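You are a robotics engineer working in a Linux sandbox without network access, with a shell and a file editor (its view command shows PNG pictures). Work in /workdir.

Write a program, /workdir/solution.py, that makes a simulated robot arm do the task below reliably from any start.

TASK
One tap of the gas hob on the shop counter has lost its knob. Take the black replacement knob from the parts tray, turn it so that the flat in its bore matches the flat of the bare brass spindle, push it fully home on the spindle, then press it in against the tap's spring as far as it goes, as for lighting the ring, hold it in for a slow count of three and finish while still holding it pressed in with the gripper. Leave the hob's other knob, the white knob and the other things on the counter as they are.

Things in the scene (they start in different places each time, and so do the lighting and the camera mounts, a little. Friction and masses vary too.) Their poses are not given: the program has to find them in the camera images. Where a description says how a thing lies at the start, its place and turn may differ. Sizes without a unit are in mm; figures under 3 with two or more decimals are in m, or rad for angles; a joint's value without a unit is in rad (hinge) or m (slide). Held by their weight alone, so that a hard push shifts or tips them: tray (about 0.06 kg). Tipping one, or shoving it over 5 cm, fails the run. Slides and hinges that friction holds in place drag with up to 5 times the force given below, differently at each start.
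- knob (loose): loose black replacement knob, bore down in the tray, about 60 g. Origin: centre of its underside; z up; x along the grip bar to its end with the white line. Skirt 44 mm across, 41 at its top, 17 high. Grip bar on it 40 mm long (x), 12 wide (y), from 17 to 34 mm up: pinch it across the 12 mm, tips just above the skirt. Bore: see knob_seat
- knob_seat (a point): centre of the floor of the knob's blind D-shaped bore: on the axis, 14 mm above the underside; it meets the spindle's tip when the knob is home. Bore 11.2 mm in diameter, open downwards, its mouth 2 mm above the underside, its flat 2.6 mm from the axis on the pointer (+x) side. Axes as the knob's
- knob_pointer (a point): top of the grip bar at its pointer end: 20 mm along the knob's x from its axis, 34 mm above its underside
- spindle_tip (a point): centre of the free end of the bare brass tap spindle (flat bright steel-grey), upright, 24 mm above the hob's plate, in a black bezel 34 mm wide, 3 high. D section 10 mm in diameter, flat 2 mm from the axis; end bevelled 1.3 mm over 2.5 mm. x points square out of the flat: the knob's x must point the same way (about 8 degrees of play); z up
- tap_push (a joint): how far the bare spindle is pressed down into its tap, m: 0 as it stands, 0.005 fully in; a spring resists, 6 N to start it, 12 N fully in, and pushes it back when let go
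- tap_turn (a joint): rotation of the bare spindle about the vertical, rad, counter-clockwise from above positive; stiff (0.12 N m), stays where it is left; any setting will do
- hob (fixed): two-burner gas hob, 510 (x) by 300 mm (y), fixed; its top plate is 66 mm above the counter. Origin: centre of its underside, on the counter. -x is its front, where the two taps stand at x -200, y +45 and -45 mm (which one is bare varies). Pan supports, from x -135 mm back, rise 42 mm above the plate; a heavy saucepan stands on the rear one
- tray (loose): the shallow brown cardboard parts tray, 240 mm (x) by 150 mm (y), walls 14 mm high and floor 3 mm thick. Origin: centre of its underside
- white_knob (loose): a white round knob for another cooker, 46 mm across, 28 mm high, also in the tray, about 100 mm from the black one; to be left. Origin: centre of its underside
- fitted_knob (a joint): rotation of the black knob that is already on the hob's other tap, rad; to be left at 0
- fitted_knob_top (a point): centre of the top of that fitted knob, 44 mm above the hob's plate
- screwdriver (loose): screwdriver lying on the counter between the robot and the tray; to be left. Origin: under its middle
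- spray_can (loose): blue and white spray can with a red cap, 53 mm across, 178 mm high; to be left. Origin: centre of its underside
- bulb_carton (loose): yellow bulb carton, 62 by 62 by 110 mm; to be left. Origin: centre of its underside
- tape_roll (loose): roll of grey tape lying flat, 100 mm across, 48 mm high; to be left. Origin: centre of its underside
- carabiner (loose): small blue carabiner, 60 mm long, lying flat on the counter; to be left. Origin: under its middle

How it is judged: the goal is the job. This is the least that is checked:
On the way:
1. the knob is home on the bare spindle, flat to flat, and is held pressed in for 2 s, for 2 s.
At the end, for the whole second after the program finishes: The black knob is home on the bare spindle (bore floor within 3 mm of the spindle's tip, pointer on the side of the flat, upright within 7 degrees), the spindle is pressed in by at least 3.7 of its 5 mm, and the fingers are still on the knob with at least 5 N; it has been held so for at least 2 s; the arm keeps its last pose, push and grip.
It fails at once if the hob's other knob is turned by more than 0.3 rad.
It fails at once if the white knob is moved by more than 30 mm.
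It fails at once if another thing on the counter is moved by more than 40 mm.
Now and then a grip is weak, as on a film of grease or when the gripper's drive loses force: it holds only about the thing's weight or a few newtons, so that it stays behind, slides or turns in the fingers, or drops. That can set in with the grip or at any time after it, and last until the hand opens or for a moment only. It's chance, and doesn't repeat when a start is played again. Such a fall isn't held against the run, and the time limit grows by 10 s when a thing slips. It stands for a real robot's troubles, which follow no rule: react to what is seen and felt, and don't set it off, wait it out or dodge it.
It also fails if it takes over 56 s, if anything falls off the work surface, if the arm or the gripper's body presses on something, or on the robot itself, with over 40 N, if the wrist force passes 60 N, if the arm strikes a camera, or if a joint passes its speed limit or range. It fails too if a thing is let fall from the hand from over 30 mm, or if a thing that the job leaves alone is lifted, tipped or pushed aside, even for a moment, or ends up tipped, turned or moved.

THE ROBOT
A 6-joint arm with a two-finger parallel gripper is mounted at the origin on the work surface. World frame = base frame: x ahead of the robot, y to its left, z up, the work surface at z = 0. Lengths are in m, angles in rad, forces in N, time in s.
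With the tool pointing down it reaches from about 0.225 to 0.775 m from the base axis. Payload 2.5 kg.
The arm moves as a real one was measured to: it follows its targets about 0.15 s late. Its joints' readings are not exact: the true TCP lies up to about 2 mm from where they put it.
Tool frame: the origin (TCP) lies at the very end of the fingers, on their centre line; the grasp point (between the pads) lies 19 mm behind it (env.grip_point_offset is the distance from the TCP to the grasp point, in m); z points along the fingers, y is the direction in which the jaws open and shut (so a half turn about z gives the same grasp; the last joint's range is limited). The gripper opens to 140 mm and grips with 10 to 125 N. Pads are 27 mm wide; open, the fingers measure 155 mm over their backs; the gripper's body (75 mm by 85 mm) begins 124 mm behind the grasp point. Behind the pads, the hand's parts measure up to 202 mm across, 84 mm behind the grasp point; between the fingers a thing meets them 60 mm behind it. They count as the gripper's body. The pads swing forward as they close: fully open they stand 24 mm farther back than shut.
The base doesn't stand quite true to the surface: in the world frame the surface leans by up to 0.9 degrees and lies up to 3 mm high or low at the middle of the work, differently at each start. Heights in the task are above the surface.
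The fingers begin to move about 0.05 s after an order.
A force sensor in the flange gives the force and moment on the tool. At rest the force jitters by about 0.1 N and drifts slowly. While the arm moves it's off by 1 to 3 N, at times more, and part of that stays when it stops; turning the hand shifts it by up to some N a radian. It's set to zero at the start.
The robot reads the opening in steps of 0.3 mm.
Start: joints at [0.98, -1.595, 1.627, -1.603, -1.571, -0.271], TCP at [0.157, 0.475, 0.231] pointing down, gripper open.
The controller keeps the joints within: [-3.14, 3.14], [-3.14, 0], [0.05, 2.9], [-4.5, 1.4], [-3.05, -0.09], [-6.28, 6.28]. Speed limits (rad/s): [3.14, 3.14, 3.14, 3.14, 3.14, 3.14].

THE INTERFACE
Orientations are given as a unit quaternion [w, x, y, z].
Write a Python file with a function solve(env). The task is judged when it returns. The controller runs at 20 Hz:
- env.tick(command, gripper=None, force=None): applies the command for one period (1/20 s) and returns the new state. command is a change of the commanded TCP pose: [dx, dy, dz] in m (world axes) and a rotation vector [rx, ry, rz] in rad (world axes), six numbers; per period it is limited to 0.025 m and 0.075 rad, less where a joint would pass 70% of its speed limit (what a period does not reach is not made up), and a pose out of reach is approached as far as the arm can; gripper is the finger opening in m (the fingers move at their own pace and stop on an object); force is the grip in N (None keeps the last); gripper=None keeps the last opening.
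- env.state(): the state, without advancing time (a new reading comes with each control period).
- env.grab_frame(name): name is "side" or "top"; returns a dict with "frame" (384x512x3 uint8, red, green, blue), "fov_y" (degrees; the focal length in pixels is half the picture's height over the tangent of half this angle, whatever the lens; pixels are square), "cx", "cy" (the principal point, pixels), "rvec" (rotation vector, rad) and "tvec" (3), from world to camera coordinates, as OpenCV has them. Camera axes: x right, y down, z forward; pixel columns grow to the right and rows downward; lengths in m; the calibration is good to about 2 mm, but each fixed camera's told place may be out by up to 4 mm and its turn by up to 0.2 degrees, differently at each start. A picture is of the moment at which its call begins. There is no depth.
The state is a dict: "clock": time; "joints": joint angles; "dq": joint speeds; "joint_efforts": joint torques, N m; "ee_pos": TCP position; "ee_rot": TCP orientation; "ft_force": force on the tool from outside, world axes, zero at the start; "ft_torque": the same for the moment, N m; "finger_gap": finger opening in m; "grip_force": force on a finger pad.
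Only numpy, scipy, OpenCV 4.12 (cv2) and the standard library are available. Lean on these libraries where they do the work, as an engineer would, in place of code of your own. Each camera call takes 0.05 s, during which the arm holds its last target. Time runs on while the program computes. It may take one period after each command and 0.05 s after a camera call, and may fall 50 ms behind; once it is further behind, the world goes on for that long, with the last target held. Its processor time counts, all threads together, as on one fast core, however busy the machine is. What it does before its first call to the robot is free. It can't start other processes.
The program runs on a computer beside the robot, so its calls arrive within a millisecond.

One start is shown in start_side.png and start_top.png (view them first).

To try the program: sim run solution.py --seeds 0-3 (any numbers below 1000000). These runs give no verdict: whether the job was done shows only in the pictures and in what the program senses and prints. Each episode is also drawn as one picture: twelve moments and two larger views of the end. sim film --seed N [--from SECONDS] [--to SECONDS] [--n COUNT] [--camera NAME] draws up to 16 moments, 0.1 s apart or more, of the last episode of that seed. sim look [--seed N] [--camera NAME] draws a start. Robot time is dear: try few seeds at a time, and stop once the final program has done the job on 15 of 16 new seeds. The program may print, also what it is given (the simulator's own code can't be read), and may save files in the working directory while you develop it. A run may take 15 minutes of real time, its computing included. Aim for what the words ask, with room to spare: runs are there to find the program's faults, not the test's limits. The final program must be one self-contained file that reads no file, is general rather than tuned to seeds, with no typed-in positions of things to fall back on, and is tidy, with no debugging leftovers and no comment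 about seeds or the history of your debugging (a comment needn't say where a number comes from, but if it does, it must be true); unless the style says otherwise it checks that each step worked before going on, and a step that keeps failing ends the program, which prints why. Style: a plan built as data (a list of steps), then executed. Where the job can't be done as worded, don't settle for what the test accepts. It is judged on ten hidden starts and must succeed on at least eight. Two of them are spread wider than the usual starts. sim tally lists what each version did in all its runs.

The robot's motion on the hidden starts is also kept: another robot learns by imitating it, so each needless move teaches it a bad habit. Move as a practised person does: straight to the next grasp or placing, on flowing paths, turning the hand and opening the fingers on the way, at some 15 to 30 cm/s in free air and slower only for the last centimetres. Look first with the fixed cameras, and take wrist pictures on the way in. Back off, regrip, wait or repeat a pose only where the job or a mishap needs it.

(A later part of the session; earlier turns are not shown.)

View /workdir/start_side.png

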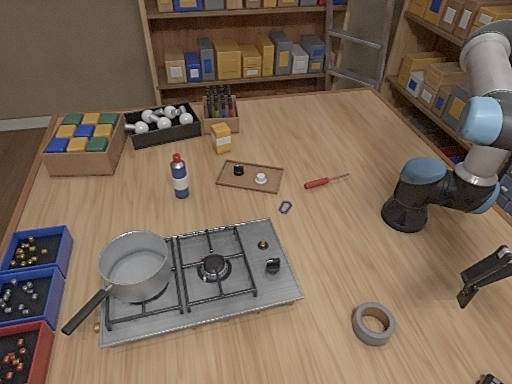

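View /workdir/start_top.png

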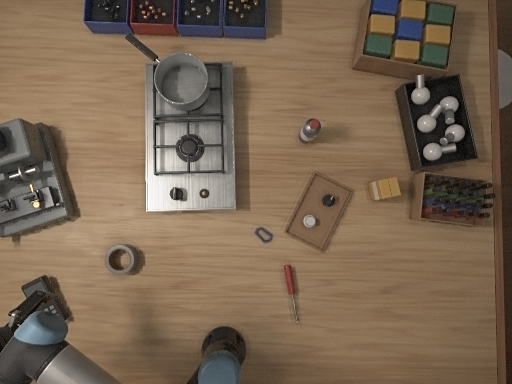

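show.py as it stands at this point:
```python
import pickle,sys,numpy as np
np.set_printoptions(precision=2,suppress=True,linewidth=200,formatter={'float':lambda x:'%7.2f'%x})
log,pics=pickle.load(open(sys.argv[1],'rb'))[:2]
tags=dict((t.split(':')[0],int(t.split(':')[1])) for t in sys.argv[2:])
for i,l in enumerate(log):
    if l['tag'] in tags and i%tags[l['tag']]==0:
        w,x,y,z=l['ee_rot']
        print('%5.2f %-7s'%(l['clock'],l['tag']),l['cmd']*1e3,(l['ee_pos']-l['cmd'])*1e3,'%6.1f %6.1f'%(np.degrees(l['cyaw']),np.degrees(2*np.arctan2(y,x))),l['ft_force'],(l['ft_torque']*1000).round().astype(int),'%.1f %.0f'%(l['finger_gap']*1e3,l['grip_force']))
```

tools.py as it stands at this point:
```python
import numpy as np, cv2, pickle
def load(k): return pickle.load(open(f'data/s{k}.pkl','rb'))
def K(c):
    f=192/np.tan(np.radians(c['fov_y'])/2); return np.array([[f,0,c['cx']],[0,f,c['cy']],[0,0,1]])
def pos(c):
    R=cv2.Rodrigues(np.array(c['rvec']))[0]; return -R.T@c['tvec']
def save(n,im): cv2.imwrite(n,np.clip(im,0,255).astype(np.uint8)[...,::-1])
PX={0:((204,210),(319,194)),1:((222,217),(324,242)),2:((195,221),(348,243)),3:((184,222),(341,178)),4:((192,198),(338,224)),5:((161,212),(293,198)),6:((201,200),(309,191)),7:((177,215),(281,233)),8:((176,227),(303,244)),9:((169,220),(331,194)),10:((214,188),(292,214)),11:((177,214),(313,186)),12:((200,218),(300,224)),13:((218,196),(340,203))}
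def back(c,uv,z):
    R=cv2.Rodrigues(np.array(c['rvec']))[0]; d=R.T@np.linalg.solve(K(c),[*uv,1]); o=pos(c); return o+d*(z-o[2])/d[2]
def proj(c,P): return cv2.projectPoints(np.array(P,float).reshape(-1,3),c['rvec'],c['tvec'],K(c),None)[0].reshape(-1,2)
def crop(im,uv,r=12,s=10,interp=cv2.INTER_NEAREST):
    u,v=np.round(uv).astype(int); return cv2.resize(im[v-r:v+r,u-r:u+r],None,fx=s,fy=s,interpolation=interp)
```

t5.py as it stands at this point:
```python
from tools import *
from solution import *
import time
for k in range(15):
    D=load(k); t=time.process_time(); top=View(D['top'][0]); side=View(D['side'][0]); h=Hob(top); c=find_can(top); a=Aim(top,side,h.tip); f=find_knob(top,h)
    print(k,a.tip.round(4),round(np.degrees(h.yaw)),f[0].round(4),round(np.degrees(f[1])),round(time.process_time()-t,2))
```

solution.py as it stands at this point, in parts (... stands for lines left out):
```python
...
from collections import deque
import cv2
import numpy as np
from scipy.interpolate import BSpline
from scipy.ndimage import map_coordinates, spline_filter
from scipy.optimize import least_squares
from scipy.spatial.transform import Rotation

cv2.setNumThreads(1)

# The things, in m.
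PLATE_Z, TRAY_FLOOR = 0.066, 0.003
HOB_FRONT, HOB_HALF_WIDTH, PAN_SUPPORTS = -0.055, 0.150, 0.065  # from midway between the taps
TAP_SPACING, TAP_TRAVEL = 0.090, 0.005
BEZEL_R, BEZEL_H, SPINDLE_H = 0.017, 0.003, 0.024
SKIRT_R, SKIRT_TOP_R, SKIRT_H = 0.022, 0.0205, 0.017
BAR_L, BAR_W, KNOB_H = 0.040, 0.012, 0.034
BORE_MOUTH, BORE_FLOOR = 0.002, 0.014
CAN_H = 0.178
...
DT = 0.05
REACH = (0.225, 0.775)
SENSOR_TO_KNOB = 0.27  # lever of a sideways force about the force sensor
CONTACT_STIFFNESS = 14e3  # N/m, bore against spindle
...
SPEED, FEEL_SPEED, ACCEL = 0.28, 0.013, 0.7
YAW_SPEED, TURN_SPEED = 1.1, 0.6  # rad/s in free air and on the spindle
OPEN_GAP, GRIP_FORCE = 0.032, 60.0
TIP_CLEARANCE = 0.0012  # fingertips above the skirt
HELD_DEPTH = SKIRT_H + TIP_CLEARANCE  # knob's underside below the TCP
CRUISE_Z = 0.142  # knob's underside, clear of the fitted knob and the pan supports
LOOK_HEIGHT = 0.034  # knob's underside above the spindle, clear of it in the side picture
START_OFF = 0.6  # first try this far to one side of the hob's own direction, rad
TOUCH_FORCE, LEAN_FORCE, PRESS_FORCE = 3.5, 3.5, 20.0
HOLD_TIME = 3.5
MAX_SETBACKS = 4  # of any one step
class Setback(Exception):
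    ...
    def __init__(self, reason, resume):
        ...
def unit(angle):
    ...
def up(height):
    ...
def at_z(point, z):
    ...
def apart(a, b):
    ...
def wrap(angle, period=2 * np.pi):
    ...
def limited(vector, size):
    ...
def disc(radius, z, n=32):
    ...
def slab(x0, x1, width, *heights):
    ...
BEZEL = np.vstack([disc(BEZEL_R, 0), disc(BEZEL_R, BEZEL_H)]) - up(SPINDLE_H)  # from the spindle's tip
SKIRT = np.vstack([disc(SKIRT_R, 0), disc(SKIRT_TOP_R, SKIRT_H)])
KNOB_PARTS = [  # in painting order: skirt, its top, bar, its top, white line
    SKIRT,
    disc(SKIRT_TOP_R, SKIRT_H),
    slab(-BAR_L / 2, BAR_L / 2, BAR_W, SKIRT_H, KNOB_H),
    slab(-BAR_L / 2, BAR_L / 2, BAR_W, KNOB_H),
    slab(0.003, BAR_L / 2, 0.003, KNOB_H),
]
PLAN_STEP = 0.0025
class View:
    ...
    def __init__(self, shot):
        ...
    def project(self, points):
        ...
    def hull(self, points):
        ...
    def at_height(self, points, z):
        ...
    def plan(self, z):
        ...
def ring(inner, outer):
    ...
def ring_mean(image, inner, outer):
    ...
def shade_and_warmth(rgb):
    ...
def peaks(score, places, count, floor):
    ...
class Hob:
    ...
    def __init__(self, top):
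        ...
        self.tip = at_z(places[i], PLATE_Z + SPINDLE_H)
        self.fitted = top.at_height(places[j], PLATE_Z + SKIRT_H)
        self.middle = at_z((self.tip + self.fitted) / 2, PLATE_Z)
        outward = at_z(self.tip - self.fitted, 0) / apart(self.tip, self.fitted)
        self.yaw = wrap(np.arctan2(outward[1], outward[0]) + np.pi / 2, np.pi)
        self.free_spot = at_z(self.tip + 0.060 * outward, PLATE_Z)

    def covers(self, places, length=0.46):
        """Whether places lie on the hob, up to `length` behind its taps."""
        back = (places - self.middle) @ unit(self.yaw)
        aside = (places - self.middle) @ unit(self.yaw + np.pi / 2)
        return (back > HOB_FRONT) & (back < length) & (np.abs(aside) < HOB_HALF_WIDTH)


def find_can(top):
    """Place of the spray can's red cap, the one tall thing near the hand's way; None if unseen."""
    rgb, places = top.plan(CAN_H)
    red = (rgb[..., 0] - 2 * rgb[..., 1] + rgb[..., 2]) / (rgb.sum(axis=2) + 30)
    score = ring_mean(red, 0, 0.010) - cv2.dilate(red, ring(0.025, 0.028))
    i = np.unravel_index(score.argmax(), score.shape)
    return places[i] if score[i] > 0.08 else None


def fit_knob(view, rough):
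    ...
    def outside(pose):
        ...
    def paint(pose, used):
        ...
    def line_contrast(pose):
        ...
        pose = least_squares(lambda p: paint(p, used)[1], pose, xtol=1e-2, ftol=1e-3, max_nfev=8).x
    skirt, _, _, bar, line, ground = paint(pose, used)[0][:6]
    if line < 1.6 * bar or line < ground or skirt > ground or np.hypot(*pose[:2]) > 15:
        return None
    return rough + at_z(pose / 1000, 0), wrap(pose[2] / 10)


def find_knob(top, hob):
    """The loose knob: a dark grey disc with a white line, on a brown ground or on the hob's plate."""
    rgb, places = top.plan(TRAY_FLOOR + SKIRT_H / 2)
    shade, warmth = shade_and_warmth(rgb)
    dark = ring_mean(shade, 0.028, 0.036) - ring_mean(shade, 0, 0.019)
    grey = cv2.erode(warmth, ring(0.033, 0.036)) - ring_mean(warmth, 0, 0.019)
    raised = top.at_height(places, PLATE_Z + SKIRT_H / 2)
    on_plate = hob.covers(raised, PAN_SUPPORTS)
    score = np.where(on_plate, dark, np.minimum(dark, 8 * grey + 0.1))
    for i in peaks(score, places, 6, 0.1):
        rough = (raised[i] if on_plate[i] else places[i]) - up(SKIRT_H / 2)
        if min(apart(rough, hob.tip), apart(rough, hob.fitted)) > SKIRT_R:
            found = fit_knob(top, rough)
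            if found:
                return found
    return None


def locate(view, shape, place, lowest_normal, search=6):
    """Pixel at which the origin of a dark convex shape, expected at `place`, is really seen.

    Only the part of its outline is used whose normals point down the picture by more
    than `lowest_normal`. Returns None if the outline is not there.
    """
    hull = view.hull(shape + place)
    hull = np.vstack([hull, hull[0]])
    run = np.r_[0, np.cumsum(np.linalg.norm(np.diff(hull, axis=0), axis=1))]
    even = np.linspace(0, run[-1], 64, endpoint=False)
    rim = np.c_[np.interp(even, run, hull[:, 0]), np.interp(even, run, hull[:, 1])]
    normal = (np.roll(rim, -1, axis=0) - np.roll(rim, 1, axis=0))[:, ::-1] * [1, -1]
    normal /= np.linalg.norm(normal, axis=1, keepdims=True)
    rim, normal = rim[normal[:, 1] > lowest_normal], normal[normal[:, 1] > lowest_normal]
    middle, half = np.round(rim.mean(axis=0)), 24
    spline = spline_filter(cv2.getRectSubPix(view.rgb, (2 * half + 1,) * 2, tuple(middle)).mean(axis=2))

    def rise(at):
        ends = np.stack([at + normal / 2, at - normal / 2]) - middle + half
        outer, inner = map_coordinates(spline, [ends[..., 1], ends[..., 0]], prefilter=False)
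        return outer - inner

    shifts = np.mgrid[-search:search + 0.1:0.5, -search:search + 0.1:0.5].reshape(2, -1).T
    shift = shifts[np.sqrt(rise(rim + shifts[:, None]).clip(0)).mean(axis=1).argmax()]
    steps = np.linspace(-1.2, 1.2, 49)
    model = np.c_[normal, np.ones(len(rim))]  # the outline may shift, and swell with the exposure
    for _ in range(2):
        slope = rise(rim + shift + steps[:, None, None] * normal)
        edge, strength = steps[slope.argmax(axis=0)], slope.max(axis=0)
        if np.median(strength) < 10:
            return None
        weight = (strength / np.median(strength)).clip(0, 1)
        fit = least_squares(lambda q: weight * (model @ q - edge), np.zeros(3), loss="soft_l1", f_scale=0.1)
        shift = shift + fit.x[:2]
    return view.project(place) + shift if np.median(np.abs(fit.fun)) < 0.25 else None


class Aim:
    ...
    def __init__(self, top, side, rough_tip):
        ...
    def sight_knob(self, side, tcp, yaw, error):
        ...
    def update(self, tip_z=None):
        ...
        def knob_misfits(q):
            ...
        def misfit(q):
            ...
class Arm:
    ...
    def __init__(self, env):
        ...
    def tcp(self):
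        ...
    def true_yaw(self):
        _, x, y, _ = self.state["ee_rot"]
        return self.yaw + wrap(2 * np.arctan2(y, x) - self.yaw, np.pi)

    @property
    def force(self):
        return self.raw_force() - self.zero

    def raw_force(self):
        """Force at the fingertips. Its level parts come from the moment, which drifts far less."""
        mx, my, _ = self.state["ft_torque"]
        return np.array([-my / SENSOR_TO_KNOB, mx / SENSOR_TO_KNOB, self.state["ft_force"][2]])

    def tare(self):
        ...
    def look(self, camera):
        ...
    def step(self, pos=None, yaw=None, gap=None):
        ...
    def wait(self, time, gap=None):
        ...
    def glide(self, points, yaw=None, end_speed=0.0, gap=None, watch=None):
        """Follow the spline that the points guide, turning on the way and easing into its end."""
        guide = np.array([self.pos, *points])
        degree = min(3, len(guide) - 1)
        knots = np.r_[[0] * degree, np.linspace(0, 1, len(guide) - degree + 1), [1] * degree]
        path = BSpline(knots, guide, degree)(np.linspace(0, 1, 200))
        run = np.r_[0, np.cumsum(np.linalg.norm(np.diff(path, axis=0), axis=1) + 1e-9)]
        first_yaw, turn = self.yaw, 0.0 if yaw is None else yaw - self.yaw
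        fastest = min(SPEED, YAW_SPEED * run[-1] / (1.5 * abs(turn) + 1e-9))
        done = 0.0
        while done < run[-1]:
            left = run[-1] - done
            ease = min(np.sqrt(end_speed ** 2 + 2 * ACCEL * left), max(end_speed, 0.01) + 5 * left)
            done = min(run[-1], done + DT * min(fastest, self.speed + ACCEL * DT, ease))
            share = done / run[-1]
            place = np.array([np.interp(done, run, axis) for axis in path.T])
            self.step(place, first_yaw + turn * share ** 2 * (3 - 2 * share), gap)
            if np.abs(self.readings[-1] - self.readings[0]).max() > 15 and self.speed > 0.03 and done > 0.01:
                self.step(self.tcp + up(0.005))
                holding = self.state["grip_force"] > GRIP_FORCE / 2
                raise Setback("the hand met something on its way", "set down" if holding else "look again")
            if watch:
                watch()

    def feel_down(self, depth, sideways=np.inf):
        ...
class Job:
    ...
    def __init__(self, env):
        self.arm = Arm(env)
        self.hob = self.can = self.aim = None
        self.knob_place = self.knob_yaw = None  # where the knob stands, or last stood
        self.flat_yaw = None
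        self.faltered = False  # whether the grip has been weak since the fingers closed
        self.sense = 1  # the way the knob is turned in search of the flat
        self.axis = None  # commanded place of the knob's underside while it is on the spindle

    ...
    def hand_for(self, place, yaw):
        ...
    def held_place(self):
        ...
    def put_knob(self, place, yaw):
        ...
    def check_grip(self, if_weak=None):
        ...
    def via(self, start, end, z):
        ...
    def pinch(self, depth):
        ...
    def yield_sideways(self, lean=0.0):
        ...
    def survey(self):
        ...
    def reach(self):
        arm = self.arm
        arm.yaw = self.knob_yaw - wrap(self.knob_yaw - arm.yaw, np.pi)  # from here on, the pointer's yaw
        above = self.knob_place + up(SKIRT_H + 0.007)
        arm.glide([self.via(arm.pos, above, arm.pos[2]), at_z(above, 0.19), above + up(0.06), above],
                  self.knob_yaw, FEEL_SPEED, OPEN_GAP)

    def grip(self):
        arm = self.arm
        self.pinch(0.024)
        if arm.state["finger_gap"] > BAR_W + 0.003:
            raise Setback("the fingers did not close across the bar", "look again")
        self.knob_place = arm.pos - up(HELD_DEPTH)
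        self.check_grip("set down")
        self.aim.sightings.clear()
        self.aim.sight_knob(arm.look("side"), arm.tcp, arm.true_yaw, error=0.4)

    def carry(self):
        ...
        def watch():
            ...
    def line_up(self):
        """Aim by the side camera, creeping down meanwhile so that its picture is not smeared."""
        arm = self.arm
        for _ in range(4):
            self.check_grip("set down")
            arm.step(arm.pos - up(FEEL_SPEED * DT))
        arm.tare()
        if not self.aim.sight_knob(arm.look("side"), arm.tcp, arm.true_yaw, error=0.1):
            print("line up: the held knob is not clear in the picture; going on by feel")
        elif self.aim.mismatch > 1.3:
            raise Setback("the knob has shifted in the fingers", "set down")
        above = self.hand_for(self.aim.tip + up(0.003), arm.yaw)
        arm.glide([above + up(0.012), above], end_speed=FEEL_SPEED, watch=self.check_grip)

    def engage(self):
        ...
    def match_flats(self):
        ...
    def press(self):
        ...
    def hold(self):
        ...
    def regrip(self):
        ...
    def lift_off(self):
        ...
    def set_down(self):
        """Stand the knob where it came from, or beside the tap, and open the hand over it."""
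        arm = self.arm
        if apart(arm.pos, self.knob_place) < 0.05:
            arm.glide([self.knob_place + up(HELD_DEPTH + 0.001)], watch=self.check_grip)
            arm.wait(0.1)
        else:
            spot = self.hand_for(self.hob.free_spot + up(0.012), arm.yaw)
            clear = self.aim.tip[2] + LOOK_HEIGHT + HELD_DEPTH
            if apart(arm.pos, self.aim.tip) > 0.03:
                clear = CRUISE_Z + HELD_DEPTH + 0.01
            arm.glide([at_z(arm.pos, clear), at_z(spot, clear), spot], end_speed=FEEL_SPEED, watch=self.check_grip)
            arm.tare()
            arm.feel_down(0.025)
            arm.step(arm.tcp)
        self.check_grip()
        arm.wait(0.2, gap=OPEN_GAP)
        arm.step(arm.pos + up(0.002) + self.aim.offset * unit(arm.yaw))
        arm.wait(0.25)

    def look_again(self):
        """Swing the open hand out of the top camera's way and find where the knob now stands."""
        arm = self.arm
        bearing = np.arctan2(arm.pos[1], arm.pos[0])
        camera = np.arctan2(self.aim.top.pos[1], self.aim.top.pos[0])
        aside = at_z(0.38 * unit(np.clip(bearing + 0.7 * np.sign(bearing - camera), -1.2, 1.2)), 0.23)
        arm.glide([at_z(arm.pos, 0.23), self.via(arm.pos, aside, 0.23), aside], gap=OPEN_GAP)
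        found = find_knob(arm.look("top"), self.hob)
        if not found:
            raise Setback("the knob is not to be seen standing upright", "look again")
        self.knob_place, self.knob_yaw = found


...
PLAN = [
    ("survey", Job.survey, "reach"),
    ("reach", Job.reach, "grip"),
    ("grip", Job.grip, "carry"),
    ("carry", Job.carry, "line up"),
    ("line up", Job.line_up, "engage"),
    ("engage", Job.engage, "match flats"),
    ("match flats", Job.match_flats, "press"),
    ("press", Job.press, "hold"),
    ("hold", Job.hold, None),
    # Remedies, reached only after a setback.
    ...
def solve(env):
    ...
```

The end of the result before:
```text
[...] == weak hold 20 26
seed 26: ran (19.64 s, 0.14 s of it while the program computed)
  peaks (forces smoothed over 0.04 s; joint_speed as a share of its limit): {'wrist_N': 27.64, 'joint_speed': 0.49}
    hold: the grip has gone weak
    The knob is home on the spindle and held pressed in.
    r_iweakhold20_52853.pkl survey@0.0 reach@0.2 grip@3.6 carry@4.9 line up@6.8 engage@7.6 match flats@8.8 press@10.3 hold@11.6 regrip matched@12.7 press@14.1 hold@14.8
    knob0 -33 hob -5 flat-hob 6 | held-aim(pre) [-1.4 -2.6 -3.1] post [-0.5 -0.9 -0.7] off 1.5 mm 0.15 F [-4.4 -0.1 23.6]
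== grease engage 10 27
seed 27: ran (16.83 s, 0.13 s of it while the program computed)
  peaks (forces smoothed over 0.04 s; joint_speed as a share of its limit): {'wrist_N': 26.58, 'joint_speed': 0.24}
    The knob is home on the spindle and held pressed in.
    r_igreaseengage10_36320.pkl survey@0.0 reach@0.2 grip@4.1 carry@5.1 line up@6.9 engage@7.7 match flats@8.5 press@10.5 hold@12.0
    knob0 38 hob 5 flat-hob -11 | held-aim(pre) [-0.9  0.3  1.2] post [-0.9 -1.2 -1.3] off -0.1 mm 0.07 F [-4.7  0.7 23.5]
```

```bash
cd /workdir; python3 show.py runs/r_idropcarry5_* carry:1 set_down:1 grip:2| tail -52 | cut -c1-165; for f in runs/r_idropcarry16* runs/r_idropcarry24* runs/r_idropline*; do echo $f; python3 show.py $f reach:1 grip:1 | tail -5 | cut -c1-165; done; cat > t7.py <<'E'
from tools import *
from solution import *
import sys
rows=[]
for f in sys.argv[1:]:
    log,pics,N=pickle.load(open(f,'rb')); h=Hob(View(pics[0][3]))
    P=[p for p in pics if p[0]=='look_again']
    r=find_knob(View(P[-1][3]),h); print(f,r)
    c=proj(P[-1][3],r[0]+up(.017))[0] if r else (256,200)
    rows.append(np.hstack([P[0][3]['frame'],P[-1][3]['frame'],crop(P[-1][3]['frame']*1.3,c,24,8)]))
save('a.png',np.vstack(rows))
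E
python3 t7.py runs/r_idropcarry16* runs/r_idropcarry24* runs/r_idropcarry33* runs/r_idropline*
```

View /workdir/a.png

```text
 4.49 grip    [ 582.40 -328.10   25.70] [  -0.05    0.04    1.83]   -7.6   -7.6 [   5.74   -2.37    0.70] [-29 -33 130] 32.1 0
 4.59 grip    [ 582.40 -328.10   24.40] [  -0.01    0.01    1.79]   -7.6   -7.6 [   5.76   -2.47    0.40] [-44 -47 129] 32.1 0
 4.69 grip    [ 582.40 -328.10   23.10] [   0.00    0.00    1.78]   -7.6   -7.6 [   5.70   -2.71    0.51] [-50 -57 138] 32.1 0
 4.79 grip    [ 582.40 -328.10   21.80] [   0.00   -0.00    1.78]   -7.6   -7.6 [   5.86   -2.58    0.59] [-53 -53 140] 32.1 0
 4.89 grip    [ 582.40 -328.10   24.66] [   0.16   -0.10   -1.76]   -7.6   -7.6 [   1.85    0.81   13.90] [1168 1367  197] 32.1 7
 4.99 grip    [ 582.40 -328.10   24.66] [   0.05   -0.04   -1.00]   -7.6   -7.6 [   5.84   -2.68    0.34] [-34 -61 138] 32.1 0
 5.09 grip    [ 582.40 -328.10   24.66] [   0.03   -0.03   -0.30]   -7.6   -7.6 [   5.68   -2.52    0.46] [-49 -40 131] 22.2 0
 5.19 grip    [ 582.40 -328.10   24.66] [   0.14   -0.13    0.16]   -7.6   -7.6 [   5.58   -3.07    1.64] [-122 -104  152] 8.8 60
 5.34 carry   [ 582.39 -328.08   26.41] [   0.12   -0.14   -1.56]   -7.6   -7.6 [   6.06   -3.40    1.45] [-228 -117  139] 8.8 60
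 5.39 carry   [ 582.38 -328.02   29.91] [   0.00   -0.11   -4.77]   -7.7   -7.6 [   5.53   -2.90   -0.49] [-43 -44 145] 8.8 60
 5.44 carry   [ 582.34 -327.79   35.16] [  -0.08   -0.16   -8.87]   -7.7   -7.6 [   5.66   -3.14   -1.12] [-39 -40 131] 11.5 11
 5.49 set_down [ 582.35 -327.88   32.28] [  -0.13    0.05   -3.54]   -7.7   -7.7 [   5.15   -2.59   -0.30] [-20 -16 124] 11.8 3
 5.54 set_down [ 582.37 -327.95   30.13] [   0.12   -0.01    0.88]   -7.7   -7.7 [   5.57   -2.42    1.11] [ 12 -52 131] 11.8 2
 5.59 set_down [ 582.38 -328.01   28.51] [   0.22   -0.06    2.95]   -7.7   -7.7 [   5.86   -2.40    0.86] [ 60 -85 134] 11.8 2
 5.64 set_down [ 582.39 -328.05   27.30] [   0.14    0.02    3.40]   -7.7   -7.7 [   5.79   -2.31    0.98] [  3 -54 142] 11.8 2
 5.69 set_down [ 582.39 -328.08   26.39] [   0.06    0.04    3.11]   -7.7   -7.7 [   5.25   -2.57    0.59] [-27 -58 131] 11.8 2
 5.74 set_down [ 582.40 -328.10   25.71] [   0.01    0.05    2.61]   -7.7   -7.7 [   5.50   -2.70    0.38] [-39 -38 142] 11.8 2
 5.79 set_down [ 582.40 -328.10   25.66] [  -0.02    0.03    1.62]   -7.7   -7.7 [   5.14   -2.76    0.27] [-48 -45 127] 11.8 2
 5.84 set_down [ 582.40 -328.10   25.66] [  -0.04    0.02    0.88]   -7.7   -7.7 [   5.58   -3.12    0.10] [-56 -37 135] 11.8 2
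 5.89 set_down [ 582.40 -328.10   25.66] [  -0.03    0.01    0.44]   -7.7   -7.7 [   5.54   -2.81    0.10] [-66 -49 129] 11.8 2
 5.94 set_down [ 582.40 -328.10   25.66] [  -0.02    0.01    0.22]   -7.7   -7.7 [   5.26   -2.85    0.40] [-56 -40 141] 11.8 2
 5.99 set_down [ 582.40 -328.10   25.66] [  -0.02    0.01    0.11]   -7.7   -7.7 [   5.61   -2.65    0.16] [-43 -43 136] 21.6 0
 6.04 set_down [ 582.40 -328.10   25.66] [  -0.00    0.01    0.05]   -7.7   -7.7 [   5.48   -2.79    0.16] [-41 -52 137] 31.2 0
 6.09 set_down [ 582.40 -328.10   25.66] [  -0.01    0.00    0.02]   -7.7   -7.7 [   5.52   -2.91    0.20] [-33 -46 127] 32.1 0
 6.14 set_down [ 582.26 -328.08   27.66] [   0.13   -0.01   -1.97]   -7.7   -7.7 [   5.76   -2.77    0.02] [-42 -49 143] 32.1 0
 6.19 set_down [ 582.26 -328.08   27.66] [   0.04    0.05   -1.62]   -7.7   -7.7 [   5.78   -2.46   -0.08] [-27 -56 138] 32.1 0
 6.24 set_down [ 582.26 -328.08   27.66] [   0.05    0.00   -0.95]   -7.7   -7.7 [   5.76   -2.49    0.89] [-34 -52 150] 32.1 0
 6.29 set_down [ 582.26 -328.08   27.66] [   0.05   -0.02   -0.48]   -7.7   -7.7 [   5.50   -2.51    0.67] [-37 -46 139] 32.1 0
 6.34 set_down [ 582.26 -328.08   27.66] [   0.05   -0.02   -0.22]   -7.7   -7.7 [   5.27   -2.64    0.52] [-54 -45 126] 32.1 0
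 6.39 set_down [ 582.26 -328.08   27.66] [   0.05   -0.03   -0.10]   -7.7   -7.7 [   5.51   -2.72    0.56] [-33 -38 126] 32.1 0
 6.44 grip    [ 582.26 -328.08   27.01] [   0.03   -0.02    0.60]   -7.7   -7.7 [   5.50   -2.69    0.52] [-32 -39 135] 32.1 0
 6.54 grip    [ 582.26 -328.08   25.71] [   0.03   -0.02    1.46]   -7.7   -7.7 [   5.51   -2.92    0.37] [-46 -47 131] 32.1 0
 6.64 grip    [ 582.26 -328.08   24.41] [   0.01   -0.01    1.70]   -7.7   -7.7 [   5.53   -2.87    0.27] [-42 -50 139] 32.1 0
 6.74 grip    [ 582.26 -328.08   23.11] [   0.00   -0.01    1.75]   -7.7   -7.7 [   5.90   -2.24    0.29] [-43 -43 141] 32.1 0
 6.84 grip    [ 582.26 -328.08   21.81] [   0.00    0.00    1.77]   -7.7   -7.7 [   5.58   -2.43    0.99] [-82 -54 130] 32.1 0
 6.94 grip    [ 582.26 -328.08   24.82] [   0.16   -0.25   -1.74]   -7.7   -7.7 [   0.77    0.52   15.18] [ 963 1606   86] 32.1 8
 7.04 grip    [ 582.26 -328.08   24.82] [   0.05   -0.06   -1.02]   -7.7   -7.7 [   5.38   -2.68    0.47] [-36 -40 137] 32.1 0
 7.14 grip    [ 582.26 -328.08   24.82] [   0.03   -0.02   -0.31]   -7.7   -7.7 [   5.69   -3.00    0.14] [-41 -45 135] 22.2 0
 7.24 grip    [ 582.26 -328.08   24.82] [   0.15   -0.12    0.17]   -7.7   -7.7 [   5.65   -2.98    1.55] [-88 -93 134] 8.8 60
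 7.39 carry   [ 582.25 -328.06   26.57] [   0.13   -0.13   -1.56]   -7.7   -7.7 [   5.92   -3.16    0.95] [-185 -195  152] 8.8 60
 7.44 carry   [ 582.24 -328.00   30.07] [  -0.00   -0.06   -4.80]   -7.7   -7.7 [   5.86   -2.68   -1.17] [-46 -51 134] 8.8 60
 7.49 carry   [ 582.20 -327.77   35.32] [  -0.09   -0.15   -8.88]   -7.7   -7.7 [   5.49   -2.83   -1.12] [-35 -56 145] 8.8 60
 7.54 carry   [ 582.09 -327.19   42.29] [  -0.02   -0.58  -13.28]   -7.7   -7.7 [   5.67   -2.59   -1.34] [-44 -62 122] 13.7 0
 7.59 set_down [ 582.13 -327.44   37.67] [  -0.07   -0.18   -4.65]   -7.7   -7.7 [   5.60   -2.99   -0.36] [-12 -24 145] 14.0 0
 7.64 set_down [ 582.17 -327.63   34.21] [   0.21   -0.12    2.08]   -7.7   -7.7 [   5.77   -2.81    1.66] [-22 -64 137] 14.0 0
 7.69 set_down [ 582.20 -327.77   31.61] [   0.32   -0.05    5.09]   -7.7   -7.7 [   5.53   -2.47    1.03] [-18 -53 139] 14.0 0
 7.74 set_down [ 582.22 -327.87   29.67] [   0.17    0.08    5.60]   -7.7   -7.7 [   5.69   -2.46    0.21] [-15 -43 139] 14.0 0
 7.79 set_down [ 582.23 -327.95   28.21] [   0.03    0.14    5.04]   -7.7   -7.7 [   5.64   -2.08    0.75] [-33 -42 145] 14.0 0
 7.84 set_down [ 582.24 -328.01   27.11] [   0.29   -0.08    5.18]   -7.7   -7.7 [  -2.08    4.27   32.52] [2224 2835  137] 7.9 62
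 7.89 set_down [ 582.25 -328.06   26.29] [   0.60   -0.32    5.75]   -7.7   -7.7 [  -8.83    9.15   48.07] [4024 5023  157] 7.9 63
 7.94 set_down [ 582.26 -328.08   25.82] [   0.81   -0.48    6.02]   -7.7   -7.7 [ -12.88   11.70   58.94] [5053 6403  155] 7.9 64
runs/r_idropcarry16_66215.pkl
11.35 reach   [ 500.77   86.65  112.05] [  -4.16    3.44   28.41]   86.5   84.4 [   1.44   -0.04   -0.27] [-114  -91  -17] 32.1 0
11.40 reach   [ 500.84   86.60  105.89] [  -2.28    1.85   23.51]   86.7   85.2 [   0.42    0.37   -0.48] [-94 -72 -15] 32.1 0
11.45 reach   [ 500.87   86.58  101.27] [  -1.26    0.97   18.73]   86.8   85.8 [  -0.11    0.17   -1.16] [-56 -33   3] 32.1 0
11.50 reach   [ 500.88   86.58   97.80] [  -0.73    0.50   14.59]   86.8   86.2 [  -0.81    0.74   -1.17] [-42 -23  -4] 32.1 0
11.55 reach   [ 500.88   86.57   95.20] [  -0.10    0.23   11.46]   86.8   86.5 [  -6.75    3.58   67.44] [ 522 2313  -41] 32.1 35
runs/r_idropcarry24_39957.pkl
10.99 reach   [ 535.83  172.54   94.51] [  -0.18    0.01   10.13]  -93.9  266.8 [   2.16    2.21   -0.80] [ 34 -53 102] 32.1 0
11.04 reach   [ 535.83  172.54   92.73] [  -0.16    0.00    7.74]  -93.9  266.5 [   2.44    2.42   -0.31] [ 30 -69 115] 32.1 0
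11.09 reach   [ 535.83  172.54   91.40] [  -0.07   -0.01    5.91]  -93.9  266.3 [   1.04    3.45   25.15] [-120 -242  117] 32.1 16
11.14 reach   [ 535.83  172.54   90.40] [   0.82    0.02    6.19]  -93.9  266.2 [ -15.28    0.95   49.16] [-866 5199  -60] 32.1 24
11.19 reach   [ 535.83  172.54   90.00] [   1.27    0.05    6.25]  -93.9  266.2 [ -22.42    0.30   64.53] [-1306  7190  -144] 32.1 32
runs/r_idropline_up6_26179.pkl
13.05 reach   [ 540.76  185.47  120.54] [  -7.96    3.59   32.64] -179.7  178.7 [   3.21   -2.34    0.79] [ -92 -200  -55] 32.1 0
13.10 reach   [ 540.96  185.38  112.25] [  -4.43    2.02   28.76] -179.5  179.3 [   1.58   -2.60    0.02] [ -80 -145  -68] 32.1 0
13.15 reach   [ 541.04  185.35  106.04] [  -2.42    1.07   23.74] -179.4  179.8 [   2.29   -2.05   -0.05] [ -63 -111  -62] 32.1 0
13.20 reach   [ 541.06  185.34  101.38] [  -1.34    0.53   18.88] -179.3  180.1 [   2.93   -2.06   -0.79] [-40 -74 -61] 32.1 0
13.25 reach   [ 541.07  185.34   97.89] [  -0.78    0.25   14.69] -179.3  180.4 [   1.85   -2.26   -0.64] [-40 -46 -52] 32.1 0
runs/r_idropcarry16_66215.pkl (array([0.50087931, 0.08657372, 0.066     ]), np.float64(1.516039632979039))
runs/r_idropcarry24_39957.pkl (array([0.53582795, 0.17254085, 0.066     ]), np.float64(-1.6390456205392478))
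runs/r_idropcarry33_47400.pkl (array([0.3863222 , 0.24276061, 0.003     ]), np.float64(0.25942572110130957))
runs/r_idropline_up6_26179.pkl (array([0.54107287, 0.1853384 , 0.066     ]), np.float64(-3.1285761335952413))
```

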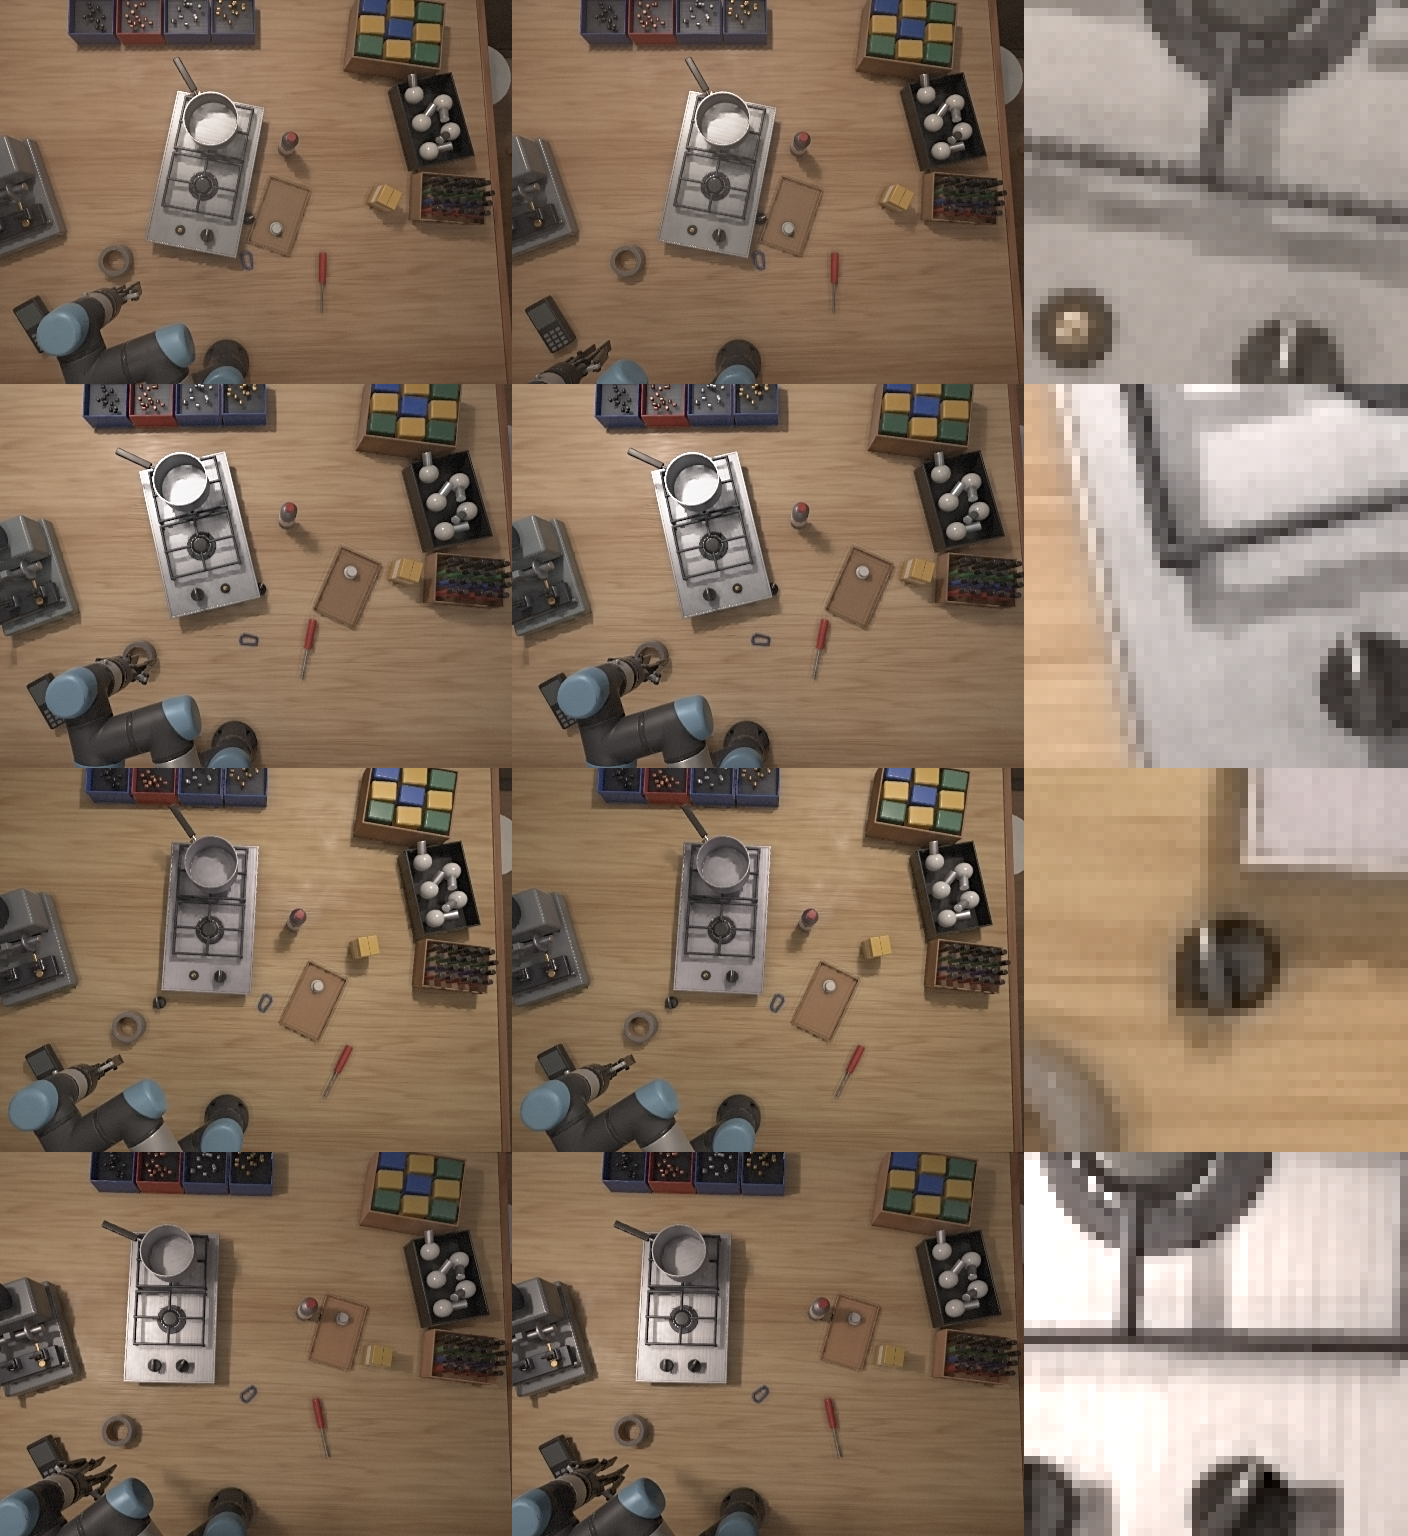

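```bash
cd /workdir; python3 - <<'E'
s=open('solution.py').read()
def rep(a,b):
    global s
    assert s.count(a)==1,a
    s=s.replace(a,b)
def between(a,b,new):
    global s
    i=s.index(a); j=s.index(b,i); s=s[:i]+new+s[j:]
rep("HOB_FRONT, HOB_HALF_WIDTH, PAN_SUPPORTS = -0.055, 0.150, 0.065  # from midway between the taps",
    "HOB_FRONT, PAN_SUPPORTS, HOB_BACK, HOB_HALF_WIDTH = -0.055, 0.065, 0.455, 0.150  # from between the taps")
between('    def covers','def find_can','''    def covers(self, places, back=HOB_BACK, margin=0.0):
        """Whether places lie within `margin` of the hob, taken as far as `back` behind its taps."""
        behind = (places - self.middle) @ unit(self.yaw)
        aside = (places - self.middle) @ unit(self.yaw + np.pi / 2)
        return (behind > HOB_FRONT - margin) & (behind < back + margin) & (np.abs(aside) < HOB_HALF_WIDTH + margin)


''')
between('def find_knob','def locate','''def find_knob(top, hob, lost_at=None):
    """Place and yaw of the loose knob, a dark grey disc with a white line, or None.

    It is sought on the brown tray and counter. If it has been lost, it is sought near
    where that happened, and also on the hob's plate and spindle.
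    """
    rgb, places = top.plan(TRAY_FLOOR + SKIRT_H / 2)
    raised = top.at_height(places, PLATE_Z + SKIRT_H / 2)
    shade, warmth = shade_and_warmth(rgb)
    ground = ring_mean(shade, 0.028, 0.036)
    grey = cv2.erode(warmth, ring(0.033, 0.036)) - ring_mean(warmth, 0, 0.019)
    score = np.minimum(ground - ring_mean(shade, 0, 0.019), 8 * grey + 0.15)
    on_hob = hob.covers(raised)
    score[on_hob] = 0
    if lost_at is not None:
        rim = ground - ring_mean(shade, 0.017, 0.021)
        fitted = np.linalg.norm((raised - hob.fitted)[..., :2], axis=2) < 1.5 * SKIRT_R
        like_fitted = hob.covers(raised, PAN_SUPPORTS - SKIRT_R) & ~fitted & (rim > 0.65 * rim[fitted].max())
        score[like_fitted] = rim[like_fitted]
        score[np.linalg.norm((places - lost_at)[..., :2], axis=2) > 0.25] = 0
    for i in peaks(score, places, 4, 0.2):
        rough = (raised[i] if on_hob[i] else places[i]) - up(SKIRT_H / 2)
        if apart(rough, hob.tip) < 0.012:
            rough = at_z(hob.tip, hob.tip[2] - (BORE_MOUTH + BORE_FLOOR) / 2)
        found = fit_knob(top, rough)
        if found:
            return found
    return None


''')
between('''            if np.abs(self.readings[-1]''','''            if watch:''','''            if np.abs(self.force).max() - np.abs(self.readings[0] - self.zero).max() > 12:
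                self.step(self.tcp + up(0.005))
                raise Setback("the hand met something on its way", "set down" if self.holding else "look again")
''')
rep('''    def raw_force(self):''','''    @property
    def holding(self):
        return BAR_W / 3 < self.state["finger_gap"] < BAR_W + 0.003

    def raw_force(self):''')
rep('''        self.flat_yaw = None
''','''        self.caution = 0.009  # height above the skirt from which the fingers creep
        self.flat_yaw = None
''')
rep("up(SKIRT_H + 0.007)","up(SKIRT_H + self.caution)")
rep("at_z(above, 0.19), above + up(0.06), above]","at_z(above, 0.2), above + up(0.06), above]")
between('''        self.pinch(0.024)''','''        self.knob_place = arm.pos''','''        self.pinch(arm.pos[2] - self.knob_place[2] - 0.002)
        if not arm.holding:
            raise Setback("the fingers did not close across the bar", "look again")
''')
between('''        if apart(arm.pos, self.knob_place) < 0.05:''','''        self.check_grip()
        arm.wait(0.2''','''        lifted = arm.tcp - up(HELD_DEPTH) - self.knob_place
        if np.linalg.norm(lifted) > 0.008:
            slack = up(KNOB_H - SKIRT_H)  # as far as the knob can have slid out of the fingers
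            if np.hypot(*lifted[:2]) < 0.05:
                route = [self.knob_place + up(HELD_DEPTH) + slack]
            else:
                spot = self.hand_for(self.hob.free_spot, arm.yaw) + slack
                beside = apart(arm.pos, self.aim.tip) < 0.03
                clear = (self.aim.tip[2] + LOOK_HEIGHT if beside else CRUISE_Z + 0.01) + HELD_DEPTH
                route = [at_z(arm.pos, clear), at_z(spot, clear), spot]
            arm.glide(route, end_speed=FEEL_SPEED, watch=self.check_grip)
            arm.tare()
            arm.feel_down(0.03)
        arm.step(arm.tcp)
''')
rep('''        bearing = np.arctan2(arm.pos[1], arm.pos[0])
''','''        bearing = np.arctan2(arm.pos[1], arm.pos[0])
        if self.lost_at is None:
            self.lost_at = arm.tcp
''')
rep('''        found = find_knob(arm.look("top"), self.hob)
        if not found:
            raise Setback("the knob is not to be seen standing upright", "look again")
        self.knob_place, self.knob_yaw = found
''','''        found = find_knob(arm.look("top"), self.hob, self.lost_at)
        if not found:
            raise Setback("the knob is not to be seen standing upright and in the open", "look again")
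        self.knob_place, self.knob_yaw = found
        by_edge = self.knob_place[2] < PLATE_Z / 2 and self.hob.covers(self.knob_place, margin=0.045)
        self.caution, self.lost_at = PLATE_Z - 0.01 if by_edge else 0.022, None
''')
rep("        self.flat_yaw = None\n","        self.lost_at = None  # where the hand was when it lost the knob\n        self.flat_yaw = None\n")
rep("self.aim.mismatch > 1.3","self.aim.mismatch > 1.0")
open('solution.py','w').write(s)
E
python3 t5.py | cut -c1-80; cat > t8.py <<'E'
from tools import *
from solution import *
import glob
for f in sorted(glob.glob('runs/r_idrop*')):
    log,pics,N=pickle.load(open(f,'rb')); h=Hob(View(pics[0][3]))
    L=[l for l in log if l['tag']=='look_again']
    for p in pics:
        if p[0]=='look_again': print(f,h.tip,find_knob(View(p[3]),h,L[0]['ee_pos']))
import solution
for f in sorted(glob.glob('runs/r_*')):
    log,pics,N=pickle.load(open(f,'rb')); top=View(pics[0][3]); h=Hob(top)
    r=find_knob(top,h); r2=find_knob(top,h,h.tip+[0,.06,0])
    if r is None or r2 is not None or abs(wrap(r[1]-N['survey']['yaw']))>.05: print('!!',f,r,r2)
E
python3 t8.py
```

```text
0 [0.4977 0.0867 0.0905] -9 [ 0.5478 -0.3081  0.003 ] 20 0.18
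1 [0.4712 0.01   0.0905] -17 [ 0.3883 -0.3271  0.003 ] -23 0.17
2 [0.4584 0.105  0.0894] -10 [ 0.3887 -0.4221  0.003 ] -31 0.16
3 [0.4273 0.165  0.0892] 7 [ 0.5932 -0.3666  0.003 ] 21 0.16
4 [0.5344 0.1383 0.0897] -11 [ 0.4563 -0.3639  0.003 ] 59 0.17
5 [0.4814 0.2162 0.0904] -3 [ 0.5245 -0.2235  0.003 ] -10 0.16
6 [0.5177 0.1056 0.09  ] -2 [ 0.5654 -0.2556  0.003 ] -12 0.18
7 [0.4807 0.1662 0.0898] -5 [ 0.4231 -0.1899  0.003 ] -51 0.15
8 [0.4285 0.1542 0.0905] 10 [ 0.3803 -0.2721  0.003 ] -32 0.15
9 [0.4766 0.2021 0.0894] 10 [ 0.5531 -0.3551  0.003 ] -1 0.15
10 [0.5418 0.0404 0.0896] -11 [ 0.4631 -0.2167  0.003 ] 41 0.15
11 [0.4804 0.1875 0.0892] -10 [ 0.5688 -0.2775  0.003 ] 9 0.15
12 [0.4669 0.084  0.0901] -12 [ 0.447  -0.2521  0.003 ] -33 0.15
13 [0.535  0.043  0.0905] -6 [ 0.5204 -0.3794  0.003 ] 14 0.15
14 [0.499  0.1068 0.09  ] 18 [ 0.4513 -0.1768  0.003 ] -20 0.12
runs/r_idropcarry16_66215.pkl [0.4475 0.145  0.09  ] None
runs/r_idropcarry16_66215.pkl [0.4475 0.145  0.09  ] None
runs/r_idropcarry24_39957.pkl [0.51   0.0225 0.09  ] (array([ 0.5076526 , -0.09146734,  0.066     ]), np.float64(1.2777786196314134))
runs/r_idropcarry33_47400.pkl [0.4825 0.1175 0.09  ] (array([0.3863222 , 0.24276061, 0.003     ]), np.float64(0.25942572110130957))
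runs/r_idropline_up6_26179.pkl [0.4725 0.1725 0.09  ] None
```

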